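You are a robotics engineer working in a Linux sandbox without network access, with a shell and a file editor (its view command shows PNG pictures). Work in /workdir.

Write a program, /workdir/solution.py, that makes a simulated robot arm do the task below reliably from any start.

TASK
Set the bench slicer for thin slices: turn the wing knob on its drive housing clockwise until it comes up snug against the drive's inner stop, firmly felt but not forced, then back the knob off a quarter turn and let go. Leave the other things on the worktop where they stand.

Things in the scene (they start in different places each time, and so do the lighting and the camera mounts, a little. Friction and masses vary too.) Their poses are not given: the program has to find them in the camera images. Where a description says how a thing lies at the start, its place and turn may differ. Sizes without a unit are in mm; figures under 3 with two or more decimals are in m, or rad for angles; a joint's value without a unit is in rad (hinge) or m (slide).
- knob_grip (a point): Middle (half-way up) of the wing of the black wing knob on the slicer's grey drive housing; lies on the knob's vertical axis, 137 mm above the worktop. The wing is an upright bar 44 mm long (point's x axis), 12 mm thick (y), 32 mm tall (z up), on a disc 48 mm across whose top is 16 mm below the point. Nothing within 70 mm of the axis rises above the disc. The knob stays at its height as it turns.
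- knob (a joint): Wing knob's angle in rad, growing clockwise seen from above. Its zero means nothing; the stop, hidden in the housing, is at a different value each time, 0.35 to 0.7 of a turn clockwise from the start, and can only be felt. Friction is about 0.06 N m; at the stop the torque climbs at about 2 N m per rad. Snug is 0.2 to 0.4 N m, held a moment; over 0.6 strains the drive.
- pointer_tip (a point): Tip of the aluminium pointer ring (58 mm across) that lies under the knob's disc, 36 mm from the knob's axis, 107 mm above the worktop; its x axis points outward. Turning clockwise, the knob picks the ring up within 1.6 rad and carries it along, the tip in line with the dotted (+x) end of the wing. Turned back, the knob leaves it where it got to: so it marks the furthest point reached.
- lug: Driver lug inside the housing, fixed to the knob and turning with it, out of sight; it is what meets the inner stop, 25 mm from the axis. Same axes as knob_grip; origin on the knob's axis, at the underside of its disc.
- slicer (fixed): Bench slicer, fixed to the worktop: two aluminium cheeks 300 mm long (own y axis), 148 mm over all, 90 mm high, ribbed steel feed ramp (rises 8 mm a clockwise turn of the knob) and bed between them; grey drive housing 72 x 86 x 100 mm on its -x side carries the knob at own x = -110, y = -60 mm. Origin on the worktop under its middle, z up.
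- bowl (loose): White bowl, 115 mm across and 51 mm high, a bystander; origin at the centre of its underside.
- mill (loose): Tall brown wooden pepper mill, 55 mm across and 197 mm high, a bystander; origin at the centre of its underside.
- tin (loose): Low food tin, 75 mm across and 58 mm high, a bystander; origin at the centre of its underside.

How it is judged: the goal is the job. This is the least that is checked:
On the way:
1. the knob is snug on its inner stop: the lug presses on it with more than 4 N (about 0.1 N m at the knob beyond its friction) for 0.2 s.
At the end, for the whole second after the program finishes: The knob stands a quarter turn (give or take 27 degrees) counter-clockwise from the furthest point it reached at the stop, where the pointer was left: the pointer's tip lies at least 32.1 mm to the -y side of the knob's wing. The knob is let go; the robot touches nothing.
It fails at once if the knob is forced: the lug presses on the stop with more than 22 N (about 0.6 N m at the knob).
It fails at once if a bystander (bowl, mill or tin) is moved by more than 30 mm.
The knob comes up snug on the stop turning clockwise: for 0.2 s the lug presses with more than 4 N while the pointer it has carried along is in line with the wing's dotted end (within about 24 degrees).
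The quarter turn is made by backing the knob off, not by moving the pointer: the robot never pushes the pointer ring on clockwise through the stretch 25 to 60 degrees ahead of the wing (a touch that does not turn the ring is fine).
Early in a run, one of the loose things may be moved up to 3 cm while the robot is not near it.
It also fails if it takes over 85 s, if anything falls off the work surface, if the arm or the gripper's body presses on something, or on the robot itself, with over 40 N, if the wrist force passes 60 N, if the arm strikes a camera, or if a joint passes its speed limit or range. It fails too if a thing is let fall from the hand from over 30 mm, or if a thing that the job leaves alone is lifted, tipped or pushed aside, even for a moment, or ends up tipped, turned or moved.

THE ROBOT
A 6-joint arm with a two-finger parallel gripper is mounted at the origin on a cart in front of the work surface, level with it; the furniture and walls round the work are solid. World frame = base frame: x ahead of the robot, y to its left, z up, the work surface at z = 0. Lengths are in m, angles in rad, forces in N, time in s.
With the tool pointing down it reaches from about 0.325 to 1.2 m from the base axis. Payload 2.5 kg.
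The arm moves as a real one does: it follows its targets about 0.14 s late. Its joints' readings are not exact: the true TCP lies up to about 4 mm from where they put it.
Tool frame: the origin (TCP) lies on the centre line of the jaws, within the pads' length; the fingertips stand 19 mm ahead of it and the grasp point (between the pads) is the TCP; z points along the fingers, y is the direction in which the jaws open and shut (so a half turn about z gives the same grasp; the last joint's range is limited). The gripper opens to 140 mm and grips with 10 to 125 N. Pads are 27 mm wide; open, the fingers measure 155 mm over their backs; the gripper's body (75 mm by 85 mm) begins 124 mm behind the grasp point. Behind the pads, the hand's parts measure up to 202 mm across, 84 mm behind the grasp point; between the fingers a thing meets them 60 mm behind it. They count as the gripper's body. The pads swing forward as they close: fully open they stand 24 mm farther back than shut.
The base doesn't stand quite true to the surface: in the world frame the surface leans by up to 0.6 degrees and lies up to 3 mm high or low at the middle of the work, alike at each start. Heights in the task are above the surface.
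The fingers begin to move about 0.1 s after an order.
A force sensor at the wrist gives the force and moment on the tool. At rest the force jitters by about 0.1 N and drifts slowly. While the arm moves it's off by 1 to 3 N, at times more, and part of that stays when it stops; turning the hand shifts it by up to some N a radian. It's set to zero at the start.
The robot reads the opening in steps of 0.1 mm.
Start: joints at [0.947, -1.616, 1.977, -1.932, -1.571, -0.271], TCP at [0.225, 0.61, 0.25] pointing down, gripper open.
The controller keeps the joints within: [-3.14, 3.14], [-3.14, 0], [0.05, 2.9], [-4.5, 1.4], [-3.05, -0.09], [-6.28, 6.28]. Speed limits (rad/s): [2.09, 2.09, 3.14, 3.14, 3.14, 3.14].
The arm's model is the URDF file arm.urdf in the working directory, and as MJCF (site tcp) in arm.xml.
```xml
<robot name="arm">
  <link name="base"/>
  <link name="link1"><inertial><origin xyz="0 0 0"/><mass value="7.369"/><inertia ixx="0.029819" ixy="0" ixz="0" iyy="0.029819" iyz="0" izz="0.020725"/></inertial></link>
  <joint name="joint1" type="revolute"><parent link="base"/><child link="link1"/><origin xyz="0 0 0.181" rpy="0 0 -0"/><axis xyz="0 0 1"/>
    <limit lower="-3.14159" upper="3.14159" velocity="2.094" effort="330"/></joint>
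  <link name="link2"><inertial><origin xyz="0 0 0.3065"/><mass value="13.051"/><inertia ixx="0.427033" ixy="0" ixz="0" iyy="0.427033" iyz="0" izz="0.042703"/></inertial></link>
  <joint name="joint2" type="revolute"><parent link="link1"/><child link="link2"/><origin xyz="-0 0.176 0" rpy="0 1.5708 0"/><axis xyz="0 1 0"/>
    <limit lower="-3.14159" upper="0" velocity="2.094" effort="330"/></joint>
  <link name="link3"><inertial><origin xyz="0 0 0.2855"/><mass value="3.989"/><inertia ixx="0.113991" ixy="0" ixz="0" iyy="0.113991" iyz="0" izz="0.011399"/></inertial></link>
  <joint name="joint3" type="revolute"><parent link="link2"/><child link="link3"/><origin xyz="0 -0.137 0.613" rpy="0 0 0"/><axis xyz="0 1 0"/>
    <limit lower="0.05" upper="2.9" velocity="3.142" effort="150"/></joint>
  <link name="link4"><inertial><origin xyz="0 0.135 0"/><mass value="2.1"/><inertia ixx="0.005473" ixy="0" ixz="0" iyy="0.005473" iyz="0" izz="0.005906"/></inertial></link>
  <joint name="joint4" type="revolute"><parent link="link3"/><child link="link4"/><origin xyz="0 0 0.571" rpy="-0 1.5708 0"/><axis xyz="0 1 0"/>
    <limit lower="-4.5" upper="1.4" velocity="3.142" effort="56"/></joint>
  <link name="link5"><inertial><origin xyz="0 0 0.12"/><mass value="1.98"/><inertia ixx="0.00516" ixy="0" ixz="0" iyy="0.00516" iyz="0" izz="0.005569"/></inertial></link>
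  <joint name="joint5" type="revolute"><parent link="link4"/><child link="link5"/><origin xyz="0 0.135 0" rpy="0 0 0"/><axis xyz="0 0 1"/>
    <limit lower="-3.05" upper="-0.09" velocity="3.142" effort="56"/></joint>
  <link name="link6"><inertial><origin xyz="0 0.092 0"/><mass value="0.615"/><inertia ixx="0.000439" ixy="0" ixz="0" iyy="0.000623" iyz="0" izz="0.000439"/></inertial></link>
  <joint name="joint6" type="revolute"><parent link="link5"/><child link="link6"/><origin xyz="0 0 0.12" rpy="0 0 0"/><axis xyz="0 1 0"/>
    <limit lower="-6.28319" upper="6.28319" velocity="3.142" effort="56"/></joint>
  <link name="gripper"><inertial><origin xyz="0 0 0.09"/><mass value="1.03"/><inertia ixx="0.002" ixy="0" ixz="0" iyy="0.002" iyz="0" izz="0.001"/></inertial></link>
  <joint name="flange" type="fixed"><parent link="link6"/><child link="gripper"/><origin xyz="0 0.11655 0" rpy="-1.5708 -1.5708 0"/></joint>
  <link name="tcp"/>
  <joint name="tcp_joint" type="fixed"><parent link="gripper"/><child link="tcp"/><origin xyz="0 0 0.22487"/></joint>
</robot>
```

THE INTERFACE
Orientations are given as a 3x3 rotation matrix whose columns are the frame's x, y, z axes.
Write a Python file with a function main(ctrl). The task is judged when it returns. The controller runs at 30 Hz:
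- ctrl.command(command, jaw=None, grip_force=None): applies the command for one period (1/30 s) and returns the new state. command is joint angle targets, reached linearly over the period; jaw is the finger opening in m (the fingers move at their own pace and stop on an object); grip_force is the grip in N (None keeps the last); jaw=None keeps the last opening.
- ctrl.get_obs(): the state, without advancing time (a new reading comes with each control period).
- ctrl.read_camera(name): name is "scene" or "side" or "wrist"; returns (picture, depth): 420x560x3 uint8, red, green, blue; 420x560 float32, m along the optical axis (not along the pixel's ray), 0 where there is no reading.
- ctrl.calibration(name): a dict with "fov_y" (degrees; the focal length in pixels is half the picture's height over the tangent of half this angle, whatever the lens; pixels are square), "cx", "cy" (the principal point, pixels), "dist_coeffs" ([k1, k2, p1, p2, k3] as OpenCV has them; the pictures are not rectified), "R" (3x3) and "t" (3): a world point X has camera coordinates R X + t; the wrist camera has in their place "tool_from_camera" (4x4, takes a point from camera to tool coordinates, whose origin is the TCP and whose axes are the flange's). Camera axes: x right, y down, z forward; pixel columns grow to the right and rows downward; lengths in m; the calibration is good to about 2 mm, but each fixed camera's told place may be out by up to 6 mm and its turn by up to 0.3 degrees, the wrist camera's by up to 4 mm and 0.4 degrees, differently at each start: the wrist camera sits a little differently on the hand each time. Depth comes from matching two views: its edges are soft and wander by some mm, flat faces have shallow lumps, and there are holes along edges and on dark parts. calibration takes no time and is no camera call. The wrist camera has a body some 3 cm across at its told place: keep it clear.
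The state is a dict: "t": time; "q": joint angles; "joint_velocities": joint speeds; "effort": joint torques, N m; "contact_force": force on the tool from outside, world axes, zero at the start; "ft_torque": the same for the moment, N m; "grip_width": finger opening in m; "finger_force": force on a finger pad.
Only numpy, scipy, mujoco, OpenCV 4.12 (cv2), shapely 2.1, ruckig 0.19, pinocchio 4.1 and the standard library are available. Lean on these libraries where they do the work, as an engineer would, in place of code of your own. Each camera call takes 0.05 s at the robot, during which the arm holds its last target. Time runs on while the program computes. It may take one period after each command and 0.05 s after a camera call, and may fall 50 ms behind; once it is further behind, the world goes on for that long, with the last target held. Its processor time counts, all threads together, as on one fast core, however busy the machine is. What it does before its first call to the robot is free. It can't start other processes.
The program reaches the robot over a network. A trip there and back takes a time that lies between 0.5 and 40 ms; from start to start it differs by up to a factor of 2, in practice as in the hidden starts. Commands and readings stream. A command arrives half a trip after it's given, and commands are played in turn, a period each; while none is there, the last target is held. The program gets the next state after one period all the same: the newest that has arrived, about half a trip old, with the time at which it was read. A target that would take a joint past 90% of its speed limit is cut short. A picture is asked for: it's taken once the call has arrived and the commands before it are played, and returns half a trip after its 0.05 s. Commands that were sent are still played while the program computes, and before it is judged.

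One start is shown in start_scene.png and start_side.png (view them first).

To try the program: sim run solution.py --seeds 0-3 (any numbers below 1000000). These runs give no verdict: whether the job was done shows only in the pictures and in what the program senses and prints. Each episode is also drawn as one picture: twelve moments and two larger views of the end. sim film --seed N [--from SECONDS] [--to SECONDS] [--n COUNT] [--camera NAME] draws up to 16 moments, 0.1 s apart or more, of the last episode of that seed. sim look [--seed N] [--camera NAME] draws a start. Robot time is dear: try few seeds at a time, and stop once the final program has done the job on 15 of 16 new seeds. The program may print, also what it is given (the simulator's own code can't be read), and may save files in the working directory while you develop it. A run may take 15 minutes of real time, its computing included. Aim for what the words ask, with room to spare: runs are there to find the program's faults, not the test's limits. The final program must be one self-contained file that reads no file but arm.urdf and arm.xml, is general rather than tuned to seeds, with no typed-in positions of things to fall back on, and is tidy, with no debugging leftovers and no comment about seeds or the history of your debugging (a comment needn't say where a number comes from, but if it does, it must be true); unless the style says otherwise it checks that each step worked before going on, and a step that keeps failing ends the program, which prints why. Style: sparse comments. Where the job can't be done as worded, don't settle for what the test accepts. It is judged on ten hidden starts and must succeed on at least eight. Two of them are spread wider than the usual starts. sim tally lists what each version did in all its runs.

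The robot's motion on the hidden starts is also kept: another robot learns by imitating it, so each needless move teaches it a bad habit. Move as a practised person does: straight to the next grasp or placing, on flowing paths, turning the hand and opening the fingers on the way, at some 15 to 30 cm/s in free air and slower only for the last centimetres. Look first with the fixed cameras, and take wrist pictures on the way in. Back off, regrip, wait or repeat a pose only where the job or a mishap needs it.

```bash
cd /workdir; ls -la; cat arm.xml; sim --help
```

View /workdir/start_scene.png

View /workdir/start_side.png

```text
total 652
drwxr-xr-x  3 agent agent   4096 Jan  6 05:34 .
drwxr-xr-x 23 root  root    4096 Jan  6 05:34 ..
-rw-r--r--  1 agent agent   2862 Jan  1  1970 arm.urdf
-rw-r--r--  1 agent agent   1916 Jan  1  1970 arm.xml
drwxr-xr-x  2 agent agent   4096 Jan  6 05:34 pics
-rw-r--r--  1 agent agent 377921 Jan  1  1970 start_scene.png
-rw-r--r--  1 agent agent 264633 Jan  1  1970 start_side.png
<mujoco model="arm">
  <compiler angle="radian" eulerseq="XYZ"/>
  <worldbody>
    <body name="link1" pos="0 0 0.181" euler="0 0 -0">
      <joint name="joint1" axis="0 0 1" range="-3.14159 3.14159" armature="7.39"/>
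      <inertial pos="0 0 0" mass="7.369" fullinertia="0.029819 0.029819 0.020725 0 0 0"/>
      <body name="link2" pos="-0 0.176 0" euler="0 1.5708 0">
        <joint name="joint2" axis="0 1 0" range="-3.14159 0" armature="7.4"/>
        <inertial pos="0 0 0.3065" mass="13.051" fullinertia="0.427033 0.427033 0.042703 0 0 0"/>
        <body name="link3" pos="0 -0.137 0.613" euler="0 0 0">
          <joint name="joint3" axis="0 1 0" range="0.05 2.9" armature="2.78"/>
          <inertial pos="0 0 0.2855" mass="3.989" fullinertia="0.113991 0.113991 0.011399 0 0 0"/>
          <body name="link4" pos="0 0 0.571" euler="-0 1.5708 0">
            <joint name="joint4" axis="0 1 0" range="-4.5 1.4" armature="0.849"/>
            <inertial pos="0 0.135 0" mass="2.1" fullinertia="0.005473 0.005473 0.005906 0 0 0"/>
            <body name="link5" pos="0 0.135 0" euler="0 0 0">
              <joint name="joint5" axis="0 0 1" range="-3.05 -0.09" armature="0.84"/>
              <inertial pos="0 0 0.12" mass="1.98" fullinertia="0.00516 0.00516 0.005569 0 0 0"/>
              <body name="link6" pos="0 0 0.12" euler="0 0 0">
                <joint name="joint6" axis="0 1 0" range="-6.28319 6.28319" armature="0.833"/>
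                <inertial pos="0 0.092 0" mass="0.615" fullinertia="0.000439 0.000623 0.000439 0 0 0"/>
                <body name="gripper" pos="0 0.11655 0" euler="-1.5708 -1.5708 0">
                  <inertial pos="0 0 0.090" mass="1.03" diaginertia="0.002 0.002 0.001"/>
                  <site name="tcp" pos="0 0 0.22487"/>
                </body>
              </body>
            </body>
          </body>
        </body>
      </body>
    </body>
  </worldbody>
</mujoco>usage: sim [-h] {run,look,film,tally} ...

positional arguments:
  {run,look,film,tally}

options:
  -h, --help            show this help message and exit
```

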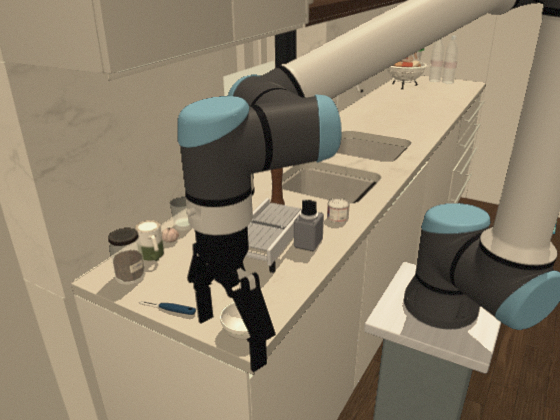

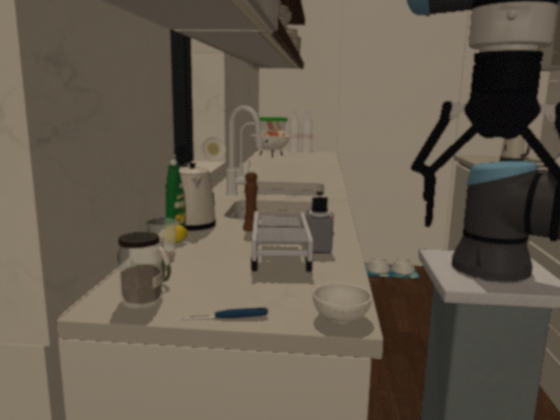

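```bash
cd /workdir; for c in run look film tally; do sim $c --help; done; ls pics; nproc
mkdir -p d
cat > cap.py <<'E'
import numpy as np, pickle, time
def main(ctrl):
    o=ctrl.get_obs(); print(o)
    D={'obs':o}
    for n in ('scene','side','wrist'):
        D[n]=ctrl.read_camera(n)+(ctrl.calibration(n),)
        print(n,D[n][2])
    pickle.dump(D,open('/workdir/d/cap_%d.pkl'%(time.time()*1000),'wb'))
E
sim run cap.py --seeds 0-5; ls d pics
```

```text
usage: sim run [-h] [--seeds SEEDS] [--film] program

positional arguments:
  program

options:
  -h, --help     show this help message and exit
  --seeds SEEDS
  --film
usage: sim look [-h] [--seed SEED] [--camera CAMERA]

options:
  -h, --help       show this help message and exit
  --seed SEED
  --camera CAMERA
usage: sim film [-h] [--seed SEED] [--from START] [--to STOP] [--n N]
                [--camera CAMERA]

options:
  -h, --help       show this help message and exit
  --seed SEED
  --from START
  --to STOP
  --n N
  --camera CAMERA
usage: sim tally [-h] [program]

positional arguments:
  program

options:
  -h, --help  show this help message and exit
4
seed 0: ran (1.52 s)
  peaks (forces smoothed over 0.04 s; joint_speed as a share of its limit): {'wrist_N': 0.04, 'joint_speed': 0.0}
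  printed:
    {'t': 0.0, 'q': array([ 0.94699399, -1.61630311,  1.97741152, -1.93189772, -1.57080057,
           -0.27101573]), 'joint_velocities': array([ 0.00152332, -0.00097124, -0.00313642, -0.00114558, -0.00254741,
            0.00011009]), 'effort': array([ 3.99236885e-01, -4.09915301e+01, -4.44658528e+01, -4.22949065e+00,
           -4.84630347e-03,  2.76306792e-03]), 'contact_force': array([0., 0., 0.]), 'ft_torque': array([-4.66278027e-05, -6.56068080e-04,  3.96862405e-04]), 'finger_force': 0.0, 'grip_width': 0.139955}
    scene {'fov_y': 46.208477447683876, 'cx': 268.49007819773334, 'cy': 212.98409777793248, 'dist_coeffs': array([-0.06636524,  0.        ,  0.        ,  0.        ,  0.        ]), 'R': array([[-0.85537645, -0.51698411, -0.03253549],
           [-0.21623359,  0.41343306, -0.88448637],
           [ 0.47071665, -0.74953354, -0.46543023]]), 't': array([0.42547427, 0.22842749, 1.23854434])}
    side {'fov_y': 46.32943919624648, 'cx': 274.9493312510105, 'cy': 213.1976319030462, 'dist_coeffs': array([0.00195193, 0.        , 0.        , 0.        , 0.        ]), 'R': array([[-0.996519  , -0.08061023, -0.02125727],
           [ 0.00155618,  0.23695597, -0.97151914],
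           [ 0.08335142, -0.96817037, -0.23600569]]), 't': array([0.54321507, 0.11618423, 1.2590687 ])}
    wrist {'fov_y': 67.00391221709418, 'cx': 280.2604119865102, 'cy': 211.42867587783383, 'dist_coeffs': array([-0.06864398,  0.        ,  0.        ,  0.        ,  0.        ]), 'tool_from_camera': array([[ 1.25071091e-04, -9.80588086e-01, -1.96079039e-01,
             6.57498302e-02],
           [ 9.99999923e-01,  1.95833429e-04, -3.41499253e-04,
             8.67924693e-04],
           [ 3.73268929e-04, -1.96078981e-01,  9.80588035e-01,
            -2.05449473e-01],
           [ 0.00000000e+00,  0.00000000e+00,  0.00000000e+00,
             1.00000000e+00]])}
seed 1: ran (1.56 s)
  peaks (forces smoothed over 0.04 s; joint_speed as a share of its limit): {'wrist_N': 0.04, 'joint_speed': 0.0}
  printed:
    {'t': 0.0, 'q': array([ 0.94700133, -1.61629638,  1.97740128, -1.93190503, -1.57079849,
           -0.27099631]), 'joint_velocities': array([-6.10945544e-04,  5.33261288e-04, -2.68121982e-03,  1.04684603e-05,
            3.39156642e-03,  2.80303375e-03]), 'effort': array([ 4.00693533e-01, -4.10003385e+01, -4.44625282e+01, -4.22849310e+00,
            2.57644922e-03,  6.33145649e-03]), 'contact_force': array([0., 0., 0.]), 'ft_torque': array([0.0076042 , 0.00506918, 0.00286535]), 'finger_force': 0.0, 'grip_width': 0.139955}
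    scene {'fov_y': 46.208477447683876, 'cx': 268.49007819773334, 'cy': 212.98409777793248, 'dist_coeffs': array([-0.06636524,  0.        ,  0.        ,  0.        ,  0.        ]), 'R': array([[-0.8371624 , -0.54676758, -0.01429446],
           [-0.2450864 ,  0.39836247, -0.88387782],
           [ 0.48897011, -0.7364459 , -0.46749938]]), 't': array([0.46910372, 0.23814539, 1.23647611])}
    side {'fov_y': 46.32943919624648, 'cx': 274.9493312510105, 'cy': 213.1976319030462, 'dist_coeffs': array([0.00195193, 0.        , 0.        , 0.        , 0.        ]), 'R': array([[-0.99781669, -0.06418937, -0.0155425 ],
           [-0.00152573,  0.25767561, -0.96623028],
           [ 0.06602664, -0.96409699, -0.25721096]]), 't': array([0.53914114, 0.11105721, 1.28005102])}
    wrist {'fov_y': 67.00391221709418, 'cx': 280.2604119865102, 'cy': 211.42867587783383, 'dist_coeffs': array([-0.06864398,  0.        ,  0.        ,  0.        ,  0.        ]), 'tool_from_camera': array([[ 1.25071091e-04, -9.80588086e-01, -1.96079039e-01,
             6.57496281e-02],
           [ 9.99999923e-01,  1.95833429e-04, -3.41499253e-04,
             8.70141325e-04],
           [ 3.73268929e-04, -1.96078981e-01,  9.80588035e-01,
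            -2.05448991e-01],
           [ 0.00000000e+00,  0.00000000e+00,  0.00000000e+00,
             1.00000000e+00]])}
seed 2: ran (1.54 s)
  peaks (forces smoothed over 0.04 s; joint_speed as a share of its limit): {'wrist_N': 0.04, 'joint_speed': 0.0}
  printed:
    {'t': 0.0, 'q': array([ 0.94701121, -1.61629613,  1.977406  , -1.93189841, -1.57080648,
           -0.27099042]), 'joint_velocities': array([-0.00099582, -0.00139368,  0.00191693,  0.00125247,  0.0018961 ,
           -0.0021593 ]), 'effort': array([ 3.99261016e-01, -4.10062595e+01, -4.44661153e+01, -4.22962456e+00,
           -4.23679590e-03, -4.76243665e-03]), 'contact_force': array([0., 0., 0.]), 'ft_torque': array([-0.00011673,  0.00110472,  0.00083307]), 'finger_force': 0.0, 'grip_width': 0.139955}
    scene {'fov_y': 46.208477447683876, 'cx': 268.49007819773334, 'cy': 212.98409777793248, 'dist_coeffs': array([-0.06636524,  0.        ,  0.        ,  0.        ,  0.        ]), 'R': array([[-0.84094476, -0.54106703, -0.00764093],
           [-0.24885589,  0.39924188, -0.88242658],
           [ 0.48050251, -0.74017052, -0.47038808]]), 't': array([0.4294753 , 0.24273375, 1.24029597])}
    side {'fov_y': 46.32943919624648, 'cx': 274.9493312510105, 'cy': 213.1976319030462, 'dist_coeffs': array([0.00195193, 0.        , 0.        , 0.        , 0.        ]), 'R': array([[-0.99639372, -0.07869175, -0.03173592],
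           [ 0.01108344,  0.25011231, -0.96815339],
           [ 0.08412323, -0.9650137 , -0.24833816]]), 't': array([0.56822926, 0.112016  , 1.26253779])}
    wrist {'fov_y': 67.00391221709418, 'cx': 280.2604119865102, 'cy': 211.42867587783383, 'dist_coeffs': array([-0.06864398,  0.        ,  0.        ,  0.        ,  0.        ]), 'tool_from_camera': array([[ 1.25071091e-04, -9.80588086e-01, -1.96079039e-01,
             6.57516354e-02],
           [ 9.99999923e-01,  1.95833429e-04, -3.41499253e-04,
             8.69735583e-04],
           [ 3.73268929e-04, -1.96078981e-01,  9.80588035e-01,
            -2.05447138e-01],
           [ 0.00000000e+00,  0.00000000e+00,  0.00000000e+00,
             1.00000000e+00]])}
seed 3: ran (1.52 s)
  peaks (forces smoothed over 0.04 s; joint_speed as a share of its limit): {'wrist_N': 0.04, 'joint_speed': 0.0}
  printed:
    {'t': 0.0, 'q': array([ 0.94700409, -1.61629745,  1.97739867, -1.93189924, -1.57078861,
           -0.27100018]), 'joint_velocities': array([-0.00150409,  0.00153125,  0.00029205,  0.00186683, -0.00058369,
           -0.00143452]), 'effort': array([ 3.93638948e-01, -4.10162075e+01, -4.44676286e+01, -4.22208853e+00,
           -1.06702420e-03, -8.87098443e-04]), 'contact_force': array([0., 0., 0.]), 'ft_torque': array([-0.00598637,  0.00093763,  0.00456356]), 'finger_force': 0.0, 'grip_width': 0.139955}
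    scene {'fov_y': 46.208477447683876, 'cx': 268.49007819773334, 'cy': 212.98409777793248, 'dist_coeffs': array([-0.06636524,  0.        ,  0.        ,  0.        ,  0.        ]), 'R': array([[-0.8343885 , -0.55107482,  0.01060061],
           [-0.26351637,  0.38195328, -0.88581647],
           [ 0.48410221, -0.74190851, -0.46391466]]), 't': array([0.44086892, 0.2630737 , 1.24364737])}
    side {'fov_y': 46.32943919624648, 'cx': 274.9493312510105, 'cy': 213.1976319030462, 'dist_coeffs': array([0.00195193, 0.        , 0.        , 0.        , 0.        ]), 'R': array([[-0.99480392, -0.10009999,  0.01857848],
           [-0.04323122,  0.25011536, -0.96725042],
           [ 0.092175  , -0.96302767, -0.25314319]]), 't': array([0.5487186 , 0.13277513, 1.25740255])}
    wrist {'fov_y': 67.00391221709418, 'cx': 280.2604119865102, 'cy': 211.42867587783383, 'dist_coeffs': array([-0.06864398,  0.        ,  0.        ,  0.        ,  0.        ]), 'tool_from_camera': array([[ 1.25071091e-04, -9.80588086e-01, -1.96079039e-01,
             6.57498339e-02],
           [ 9.99999923e-01,  1.95833429e-04, -3.41499253e-04,
             8.68245686e-04],
           [ 3.73268929e-04, -1.96078981e-01,  9.80588035e-01,
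            -2.05449372e-01],
           [ 0.00000000e+00,  0.00000000e+00,  0.00000000e+00,
             1.00000000e+00]])}
seed 4: ran (1.53 s)
  peaks (forces smoothed over 0.04 s; joint_speed as a share of its limit): {'wrist_N': 0.04, 'joint_speed': 0.0}
  printed:
    {'t': 0.0, 'q': array([ 0.94700306, -1.61629608,  1.97740393, -1.93189335, -1.57079696,
           -0.27100068]), 'joint_velocities': array([-0.00035734,  0.00072004, -0.00092356, -0.00123872, -0.00139848,
            0.00084424]), 'effort': array([ 3.98089562e-01, -4.10114714e+01, -4.44676586e+01, -4.22696078e+00,
           -1.02440665e-02, -3.59961372e-03]), 'contact_force': array([0., 0., 0.]), 'ft_torque': array([ 0.00106194, -0.00198617,  0.00929431]), 'finger_force': 0.0, 'grip_width': 0.139955}
    scene {'fov_y': 46.208477447683876, 'cx': 268.49007819773334, 'cy': 212.98409777793248, 'dist_coeffs': array([-0.06636524,  0.        ,  0.        ,  0.        ,  0.        ]), 'R': array([[-0.84123906, -0.54065801, -0.00240033],
           [-0.25457798,  0.40002051, -0.88043946],
           [ 0.47697683, -0.74004899, -0.4741525 ]]), 't': array([0.45033297, 0.24851317, 1.25911611])}
    side {'fov_y': 46.32943919624648, 'cx': 274.9493312510105, 'cy': 213.1976319030462, 'dist_coeffs': array([0.00195193, 0.        , 0.        , 0.        , 0.        ]), 'R': array([[-0.99483802, -0.09970459,  0.0188763 ],
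           [-0.04251141,  0.24058763, -0.96969602],
           [ 0.09214174, -0.96549292, -0.24358431]]), 't': array([0.55570497, 0.15208787, 1.2662285 ])}
    wrist {'fov_y': 67.00391221709418, 'cx': 280.2604119865102, 'cy': 211.42867587783383, 'dist_coeffs': array([-0.06864398,  0.        ,  0.        ,  0.        ,  0.        ]), 'tool_from_camera': array([[ 1.25071091e-04, -9.80588086e-01, -1.96079039e-01,
             6.57491480e-02],
           [ 9.99999923e-01,  1.95833429e-04, -3.41499253e-04,
             8.71330312e-04],
           [ 3.73268929e-04, -1.96078981e-01,  9.80588035e-01,
            -2.05449094e-01],
           [ 0.00000000e+00,  0.00000000e+00,  0.00000000e+00,
             1.00000000e+00]])}
seed 5: ran (1.56 s)
  peaks (forces smoothed over 0.04 s; joint_speed as a share of its limit): {'wrist_N': 0.04, 'joint_speed': 0.0}
  printed:
    {'t': 0.0, 'q': array([ 0.94700464, -1.61630386,  1.97740202, -1.93191044, -1.57079557,
           -0.2710099 ]), 'joint_velocities': array([ 8.18619633e-04,  3.24643420e-03, -1.55036615e-03, -2.61572583e-03,
            9.77215016e-04,  6.15608809e-05]), 'effort': array([ 3.98753989e-01, -4.10237826e+01, -4.44743867e+01, -4.22386477e+00,
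           -1.20469268e-02,  3.20345811e-03]), 'contact_force': array([0., 0., 0.]), 'ft_torque': array([-0.00894476, -0.00314597, -0.00076311]), 'finger_force': 0.0, 'grip_width': 0.139955}
    scene {'fov_y': 46.208477447683876, 'cx': 268.49007819773334, 'cy': 212.98409777793248, 'dist_coeffs': array([-0.06636524,  0.        ,  0.        ,  0.        ,  0.        ]), 'R': array([[-0.83745511, -0.54611702, -0.02061893],
           [-0.22806319,  0.38351708, -0.89493119],
           [ 0.49664486, -0.74476228, -0.44572752]]), 't': array([0.47067872, 0.25853749, 1.24014429])}
    side {'fov_y': 46.32943919624648, 'cx': 274.9493312510105, 'cy': 213.1976319030462, 'dist_coeffs': array([0.00195193, 0.        , 0.        , 0.        , 0.        ]), 'R': array([[-0.99784247, -0.05898825, -0.02882358],
           [ 0.01296611,  0.25331821, -0.96729611],
           [ 0.06436064, -0.96558287, -0.25200682]]), 't': array([0.54864147, 0.09912596, 1.26631614])}
    wrist {'fov_y': 67.00391221709418, 'cx': 280.2604119865102, 'cy': 211.42867587783383, 'dist_coeffs': array([-0.06864398,  0.        ,  0.        ,  0.        ,  0.        ]), 'tool_from_camera': array([[ 1.25071091e-04, -9.80588086e-01, -1.96079039e-01,
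             6.57516909e-02],
           [ 9.99999923e-01,  1.95833429e-04, -3.41499253e-04,
             8.68177789e-04],
           [ 3.73268929e-04, -1.96078981e-01,  9.80588035e-01,
            -2.05447563e-01],
           [ 0.00000000e+00,  0.00000000e+00,  0.00000000e+00,
             1.00000000e+00]])}
6 run
d:
cap_1799213691191.pkl
cap_1799213691637.pkl
cap_1799213691657.pkl
cap_1799213691824.pkl
cap_1799213696791.pkl
cap_1799213696941.pkl

pics:
```

```bash
cd /workdir; cat > viz.py <<'E'
import numpy as np, pickle, glob, cv2
def cloud(dep,c):
    f=210/np.tan(np.radians(c['fov_y'])/2);K=np.array([[f,0,c['cx']],[0,f,c['cy']],[0,0,1]])
    u,v=np.meshgrid(np.arange(560.),np.arange(420.))
    r=cv2.undistortPoints(np.stack([u,v],-1).reshape(-1,1,2),K,c['dist_coeffs']).reshape(420,560,2)
    P=np.dstack([r*dep[...,None],dep])
    return (P-c['t'])@c['R']
if __name__=='__main__':
  rows=[];tops=[]
  for fn in sorted(glob.glob('d/cap_*')):
    D=pickle.load(open(fn,'rb'));row=[];tp=[]
    for n,(x,y) in (('scene',(220,150)),('side',(220,150))):
        im,dep,c=D[n];P=cloud(dep,c)
        z=cv2.applyColorMap(np.clip((P[...,2]+.02)/.22*255,0,255).astype('u1'),cv2.COLORMAP_TURBO);z[dep==0]=0
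        for a in (im[...,::-1],z): row.append(cv2.resize(a[y:y+140,x:x+160],None,fx=2.5,fy=2.5,interpolation=0))
        T=np.zeros((500,400,3),'u1');m=(dep>0)&(P[...,2]<.25)&(P[...,2]>-.03);p=P[m];cc=z[m];o=np.argsort(p[:,2]);p=p[o];cc=cc[o]
        i=((p[:,1]+.5)*500).astype(int);j=((1.0-p[:,0])*500).astype(int);k=(i>=0)&(i<500)&(j>=0)&(j<400);T[i[k],j[k]]=cc[k];tp.append(T)
    rows.append(np.hstack(row));tops.append(np.hstack(tp))
  cv2.imwrite('a.png',np.vstack(rows[:3]));cv2.imwrite('a2.png',np.vstack(rows[3:6]));cv2.imwrite('b.png',np.vstack([np.hstack(tops[i:i+2]) for i in (0,2,4)]))
  cv2.imwrite('w.png',D['wrist'][0][...,::-1])
E
python3 viz.py
```

View /workdir/a.png

View /workdir/a2.png

View /workdir/b.png

View /workdir/w.png

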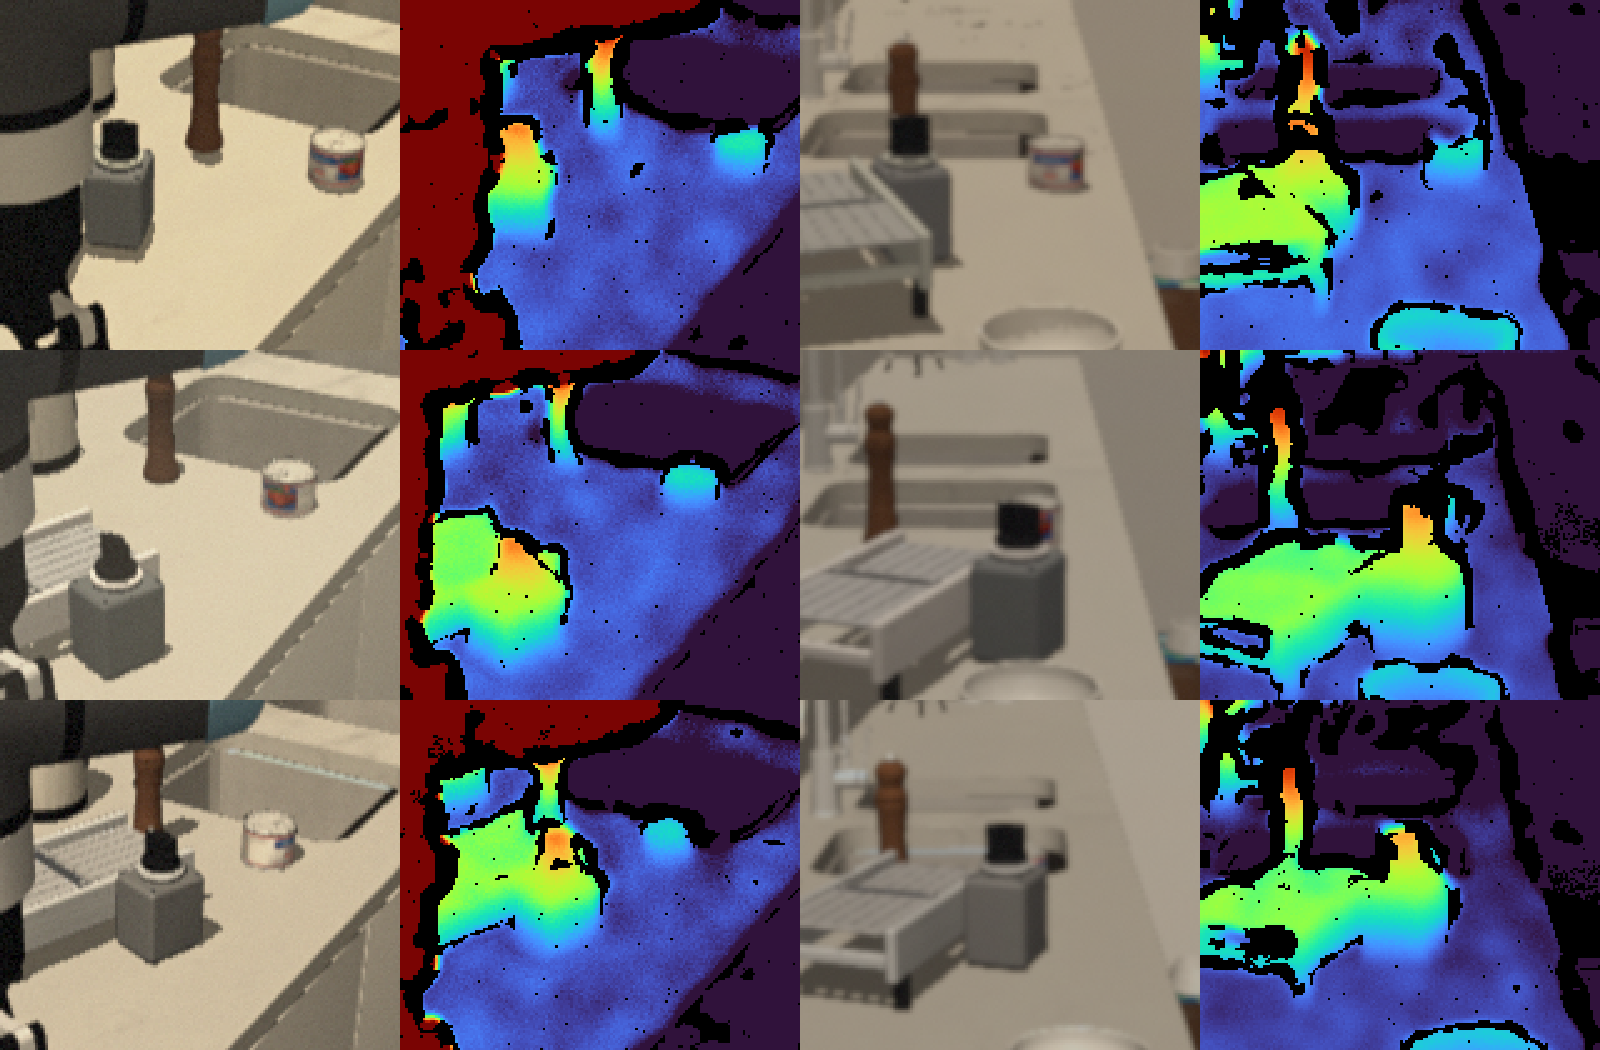

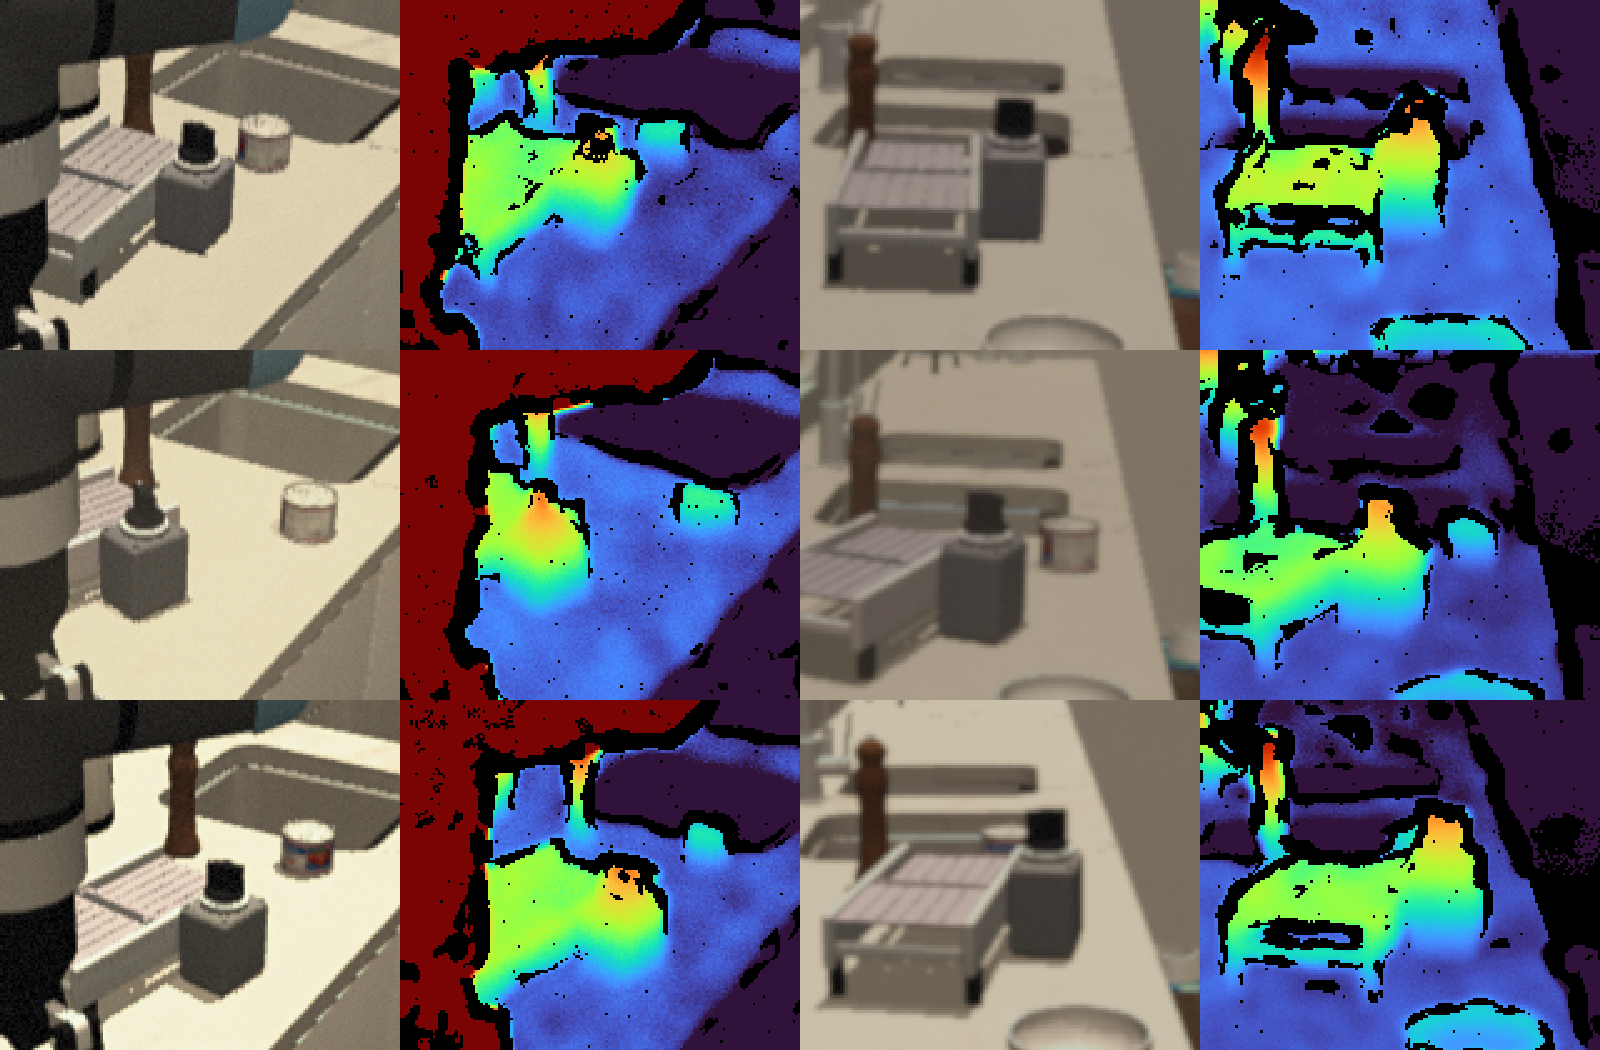

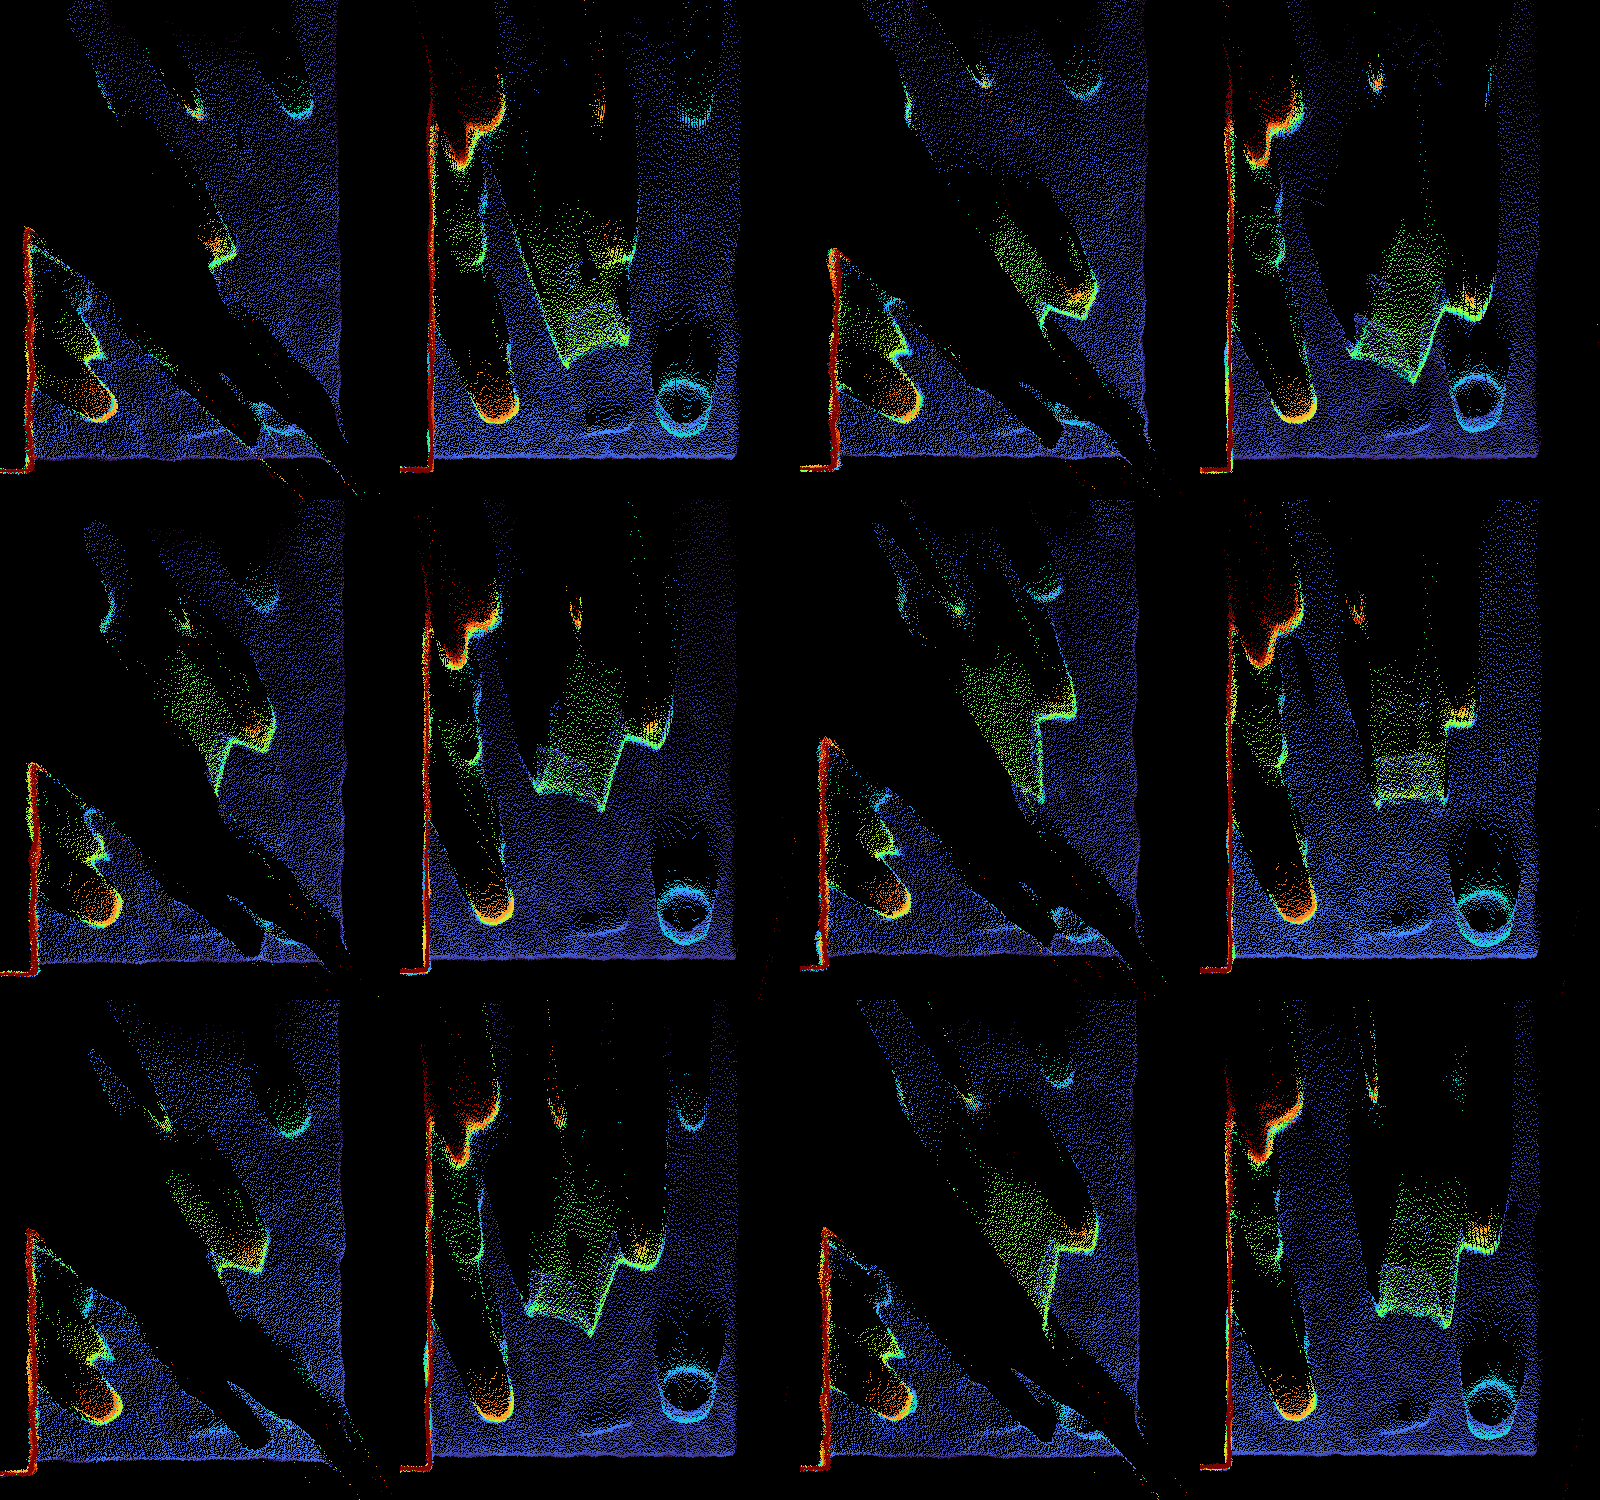

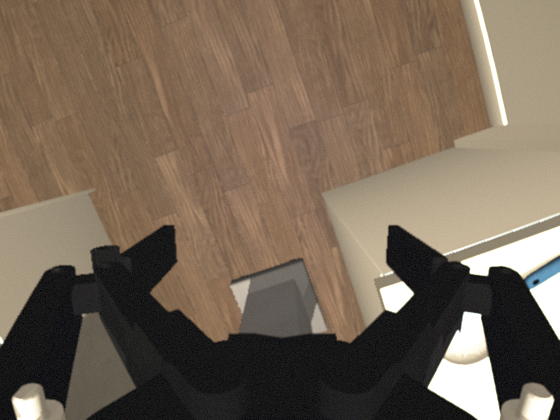

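```bash
cd /workdir; cat > t1.py <<'E'
from viz import *
import pinocchio as pin
m=pin.buildModelFromUrdf('arm.urdf');d=m.createData()
fs=sorted(glob.glob('d/cap_*'))
D=pickle.load(open(fs[0],'rb'))
pin.framesForwardKinematics(m,d,D['obs']['q']);print(d.oMf[m.getFrameId('tcp')]);print([np.round(x.translation,3) for x in d.oMi])
T=np.zeros((600,800,3),'u1')
for n,col in (('scene',(0,255,0)),('side',(0,0,255))):
    im,dep,c=D[n];P=cloud(dep,c)[dep>0];print(n,-c['t']@c['R'])
    P=P[abs(P[:,1])<.6]
    i=((1.1-P[:,2])*500).astype(int);j=((P[:,0]+.3)*500).astype(int);k=(i>=0)&(i<600)&(j>=0)&(j<800);T[i[k],j[k]]=col
T[::50]|=60;T[:,::50]|=60
cv2.imwrite('b.png',T)
for fn in fs:
  D=pickle.load(open(fn,'rb'))
  for n in('scene','side'):
    im,dep,c=D[n];P=cloud(dep,c);k=(dep>0)&(abs(P[...,2])<.015)&(P[...,0]>.36)&(P[...,0]<.9)&(abs(P[...,1])<.4);p=P[k]
    print(n,np.linalg.lstsq(np.c_[p[:,0]-.5,p[:,1],np.ones(len(p))],p[:,2],rcond=None)[0].round(4),np.median(im[k],0))
E
python3 t1.py
```

View /workdir/b.png

```text
  R =
    0.345522     0.938411  3.13765e-06
    0.938411    -0.345522 -5.40461e-06
-3.98762e-06  4.81181e-06           -1
  p = 0.224601 0.609978 0.250204

[array([0., 0., 0.]), array([0.   , 0.   , 0.181]), array([-0.143,  0.103,  0.181]), array([-0.048,  0.   ,  0.793]), array([0.264, 0.434, 0.592]), array([0.155, 0.513, 0.592]), array([0.225, 0.61 , 0.592])]
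scene [-0.15351767  1.07222028  0.79524882]
side [0.45361601 1.24008373 0.44492958]
scene [0.0088 0.0049 0.0008] [223. 206. 168.]
side [0.0045 0.0079 0.004 ] [172. 159. 137.]
scene [0.0015 0.009  0.0026] [218. 203. 173.]
side [ 0.0017  0.0051 -0.0031] [163. 153. 136.]
scene [ 0.0139  0.0083 -0.0002] [206. 189. 159.]
side [ 0.0087  0.0113 -0.0051] [156. 146. 129.]
scene [ 0.0129  0.0019 -0.0003] [220. 207. 176.]
side [0.0054 0.004  0.0074] [171. 159. 142.]
scene [0.0028 0.0022 0.0077] [231. 221. 186.]
side [ 0.0071  0.0062 -0.0022] [169. 156. 137.]
scene [0.0071 0.0006 0.0035] [243. 239. 211.]
side [0.0067 0.0062 0.0003] [201. 191. 168.]
```

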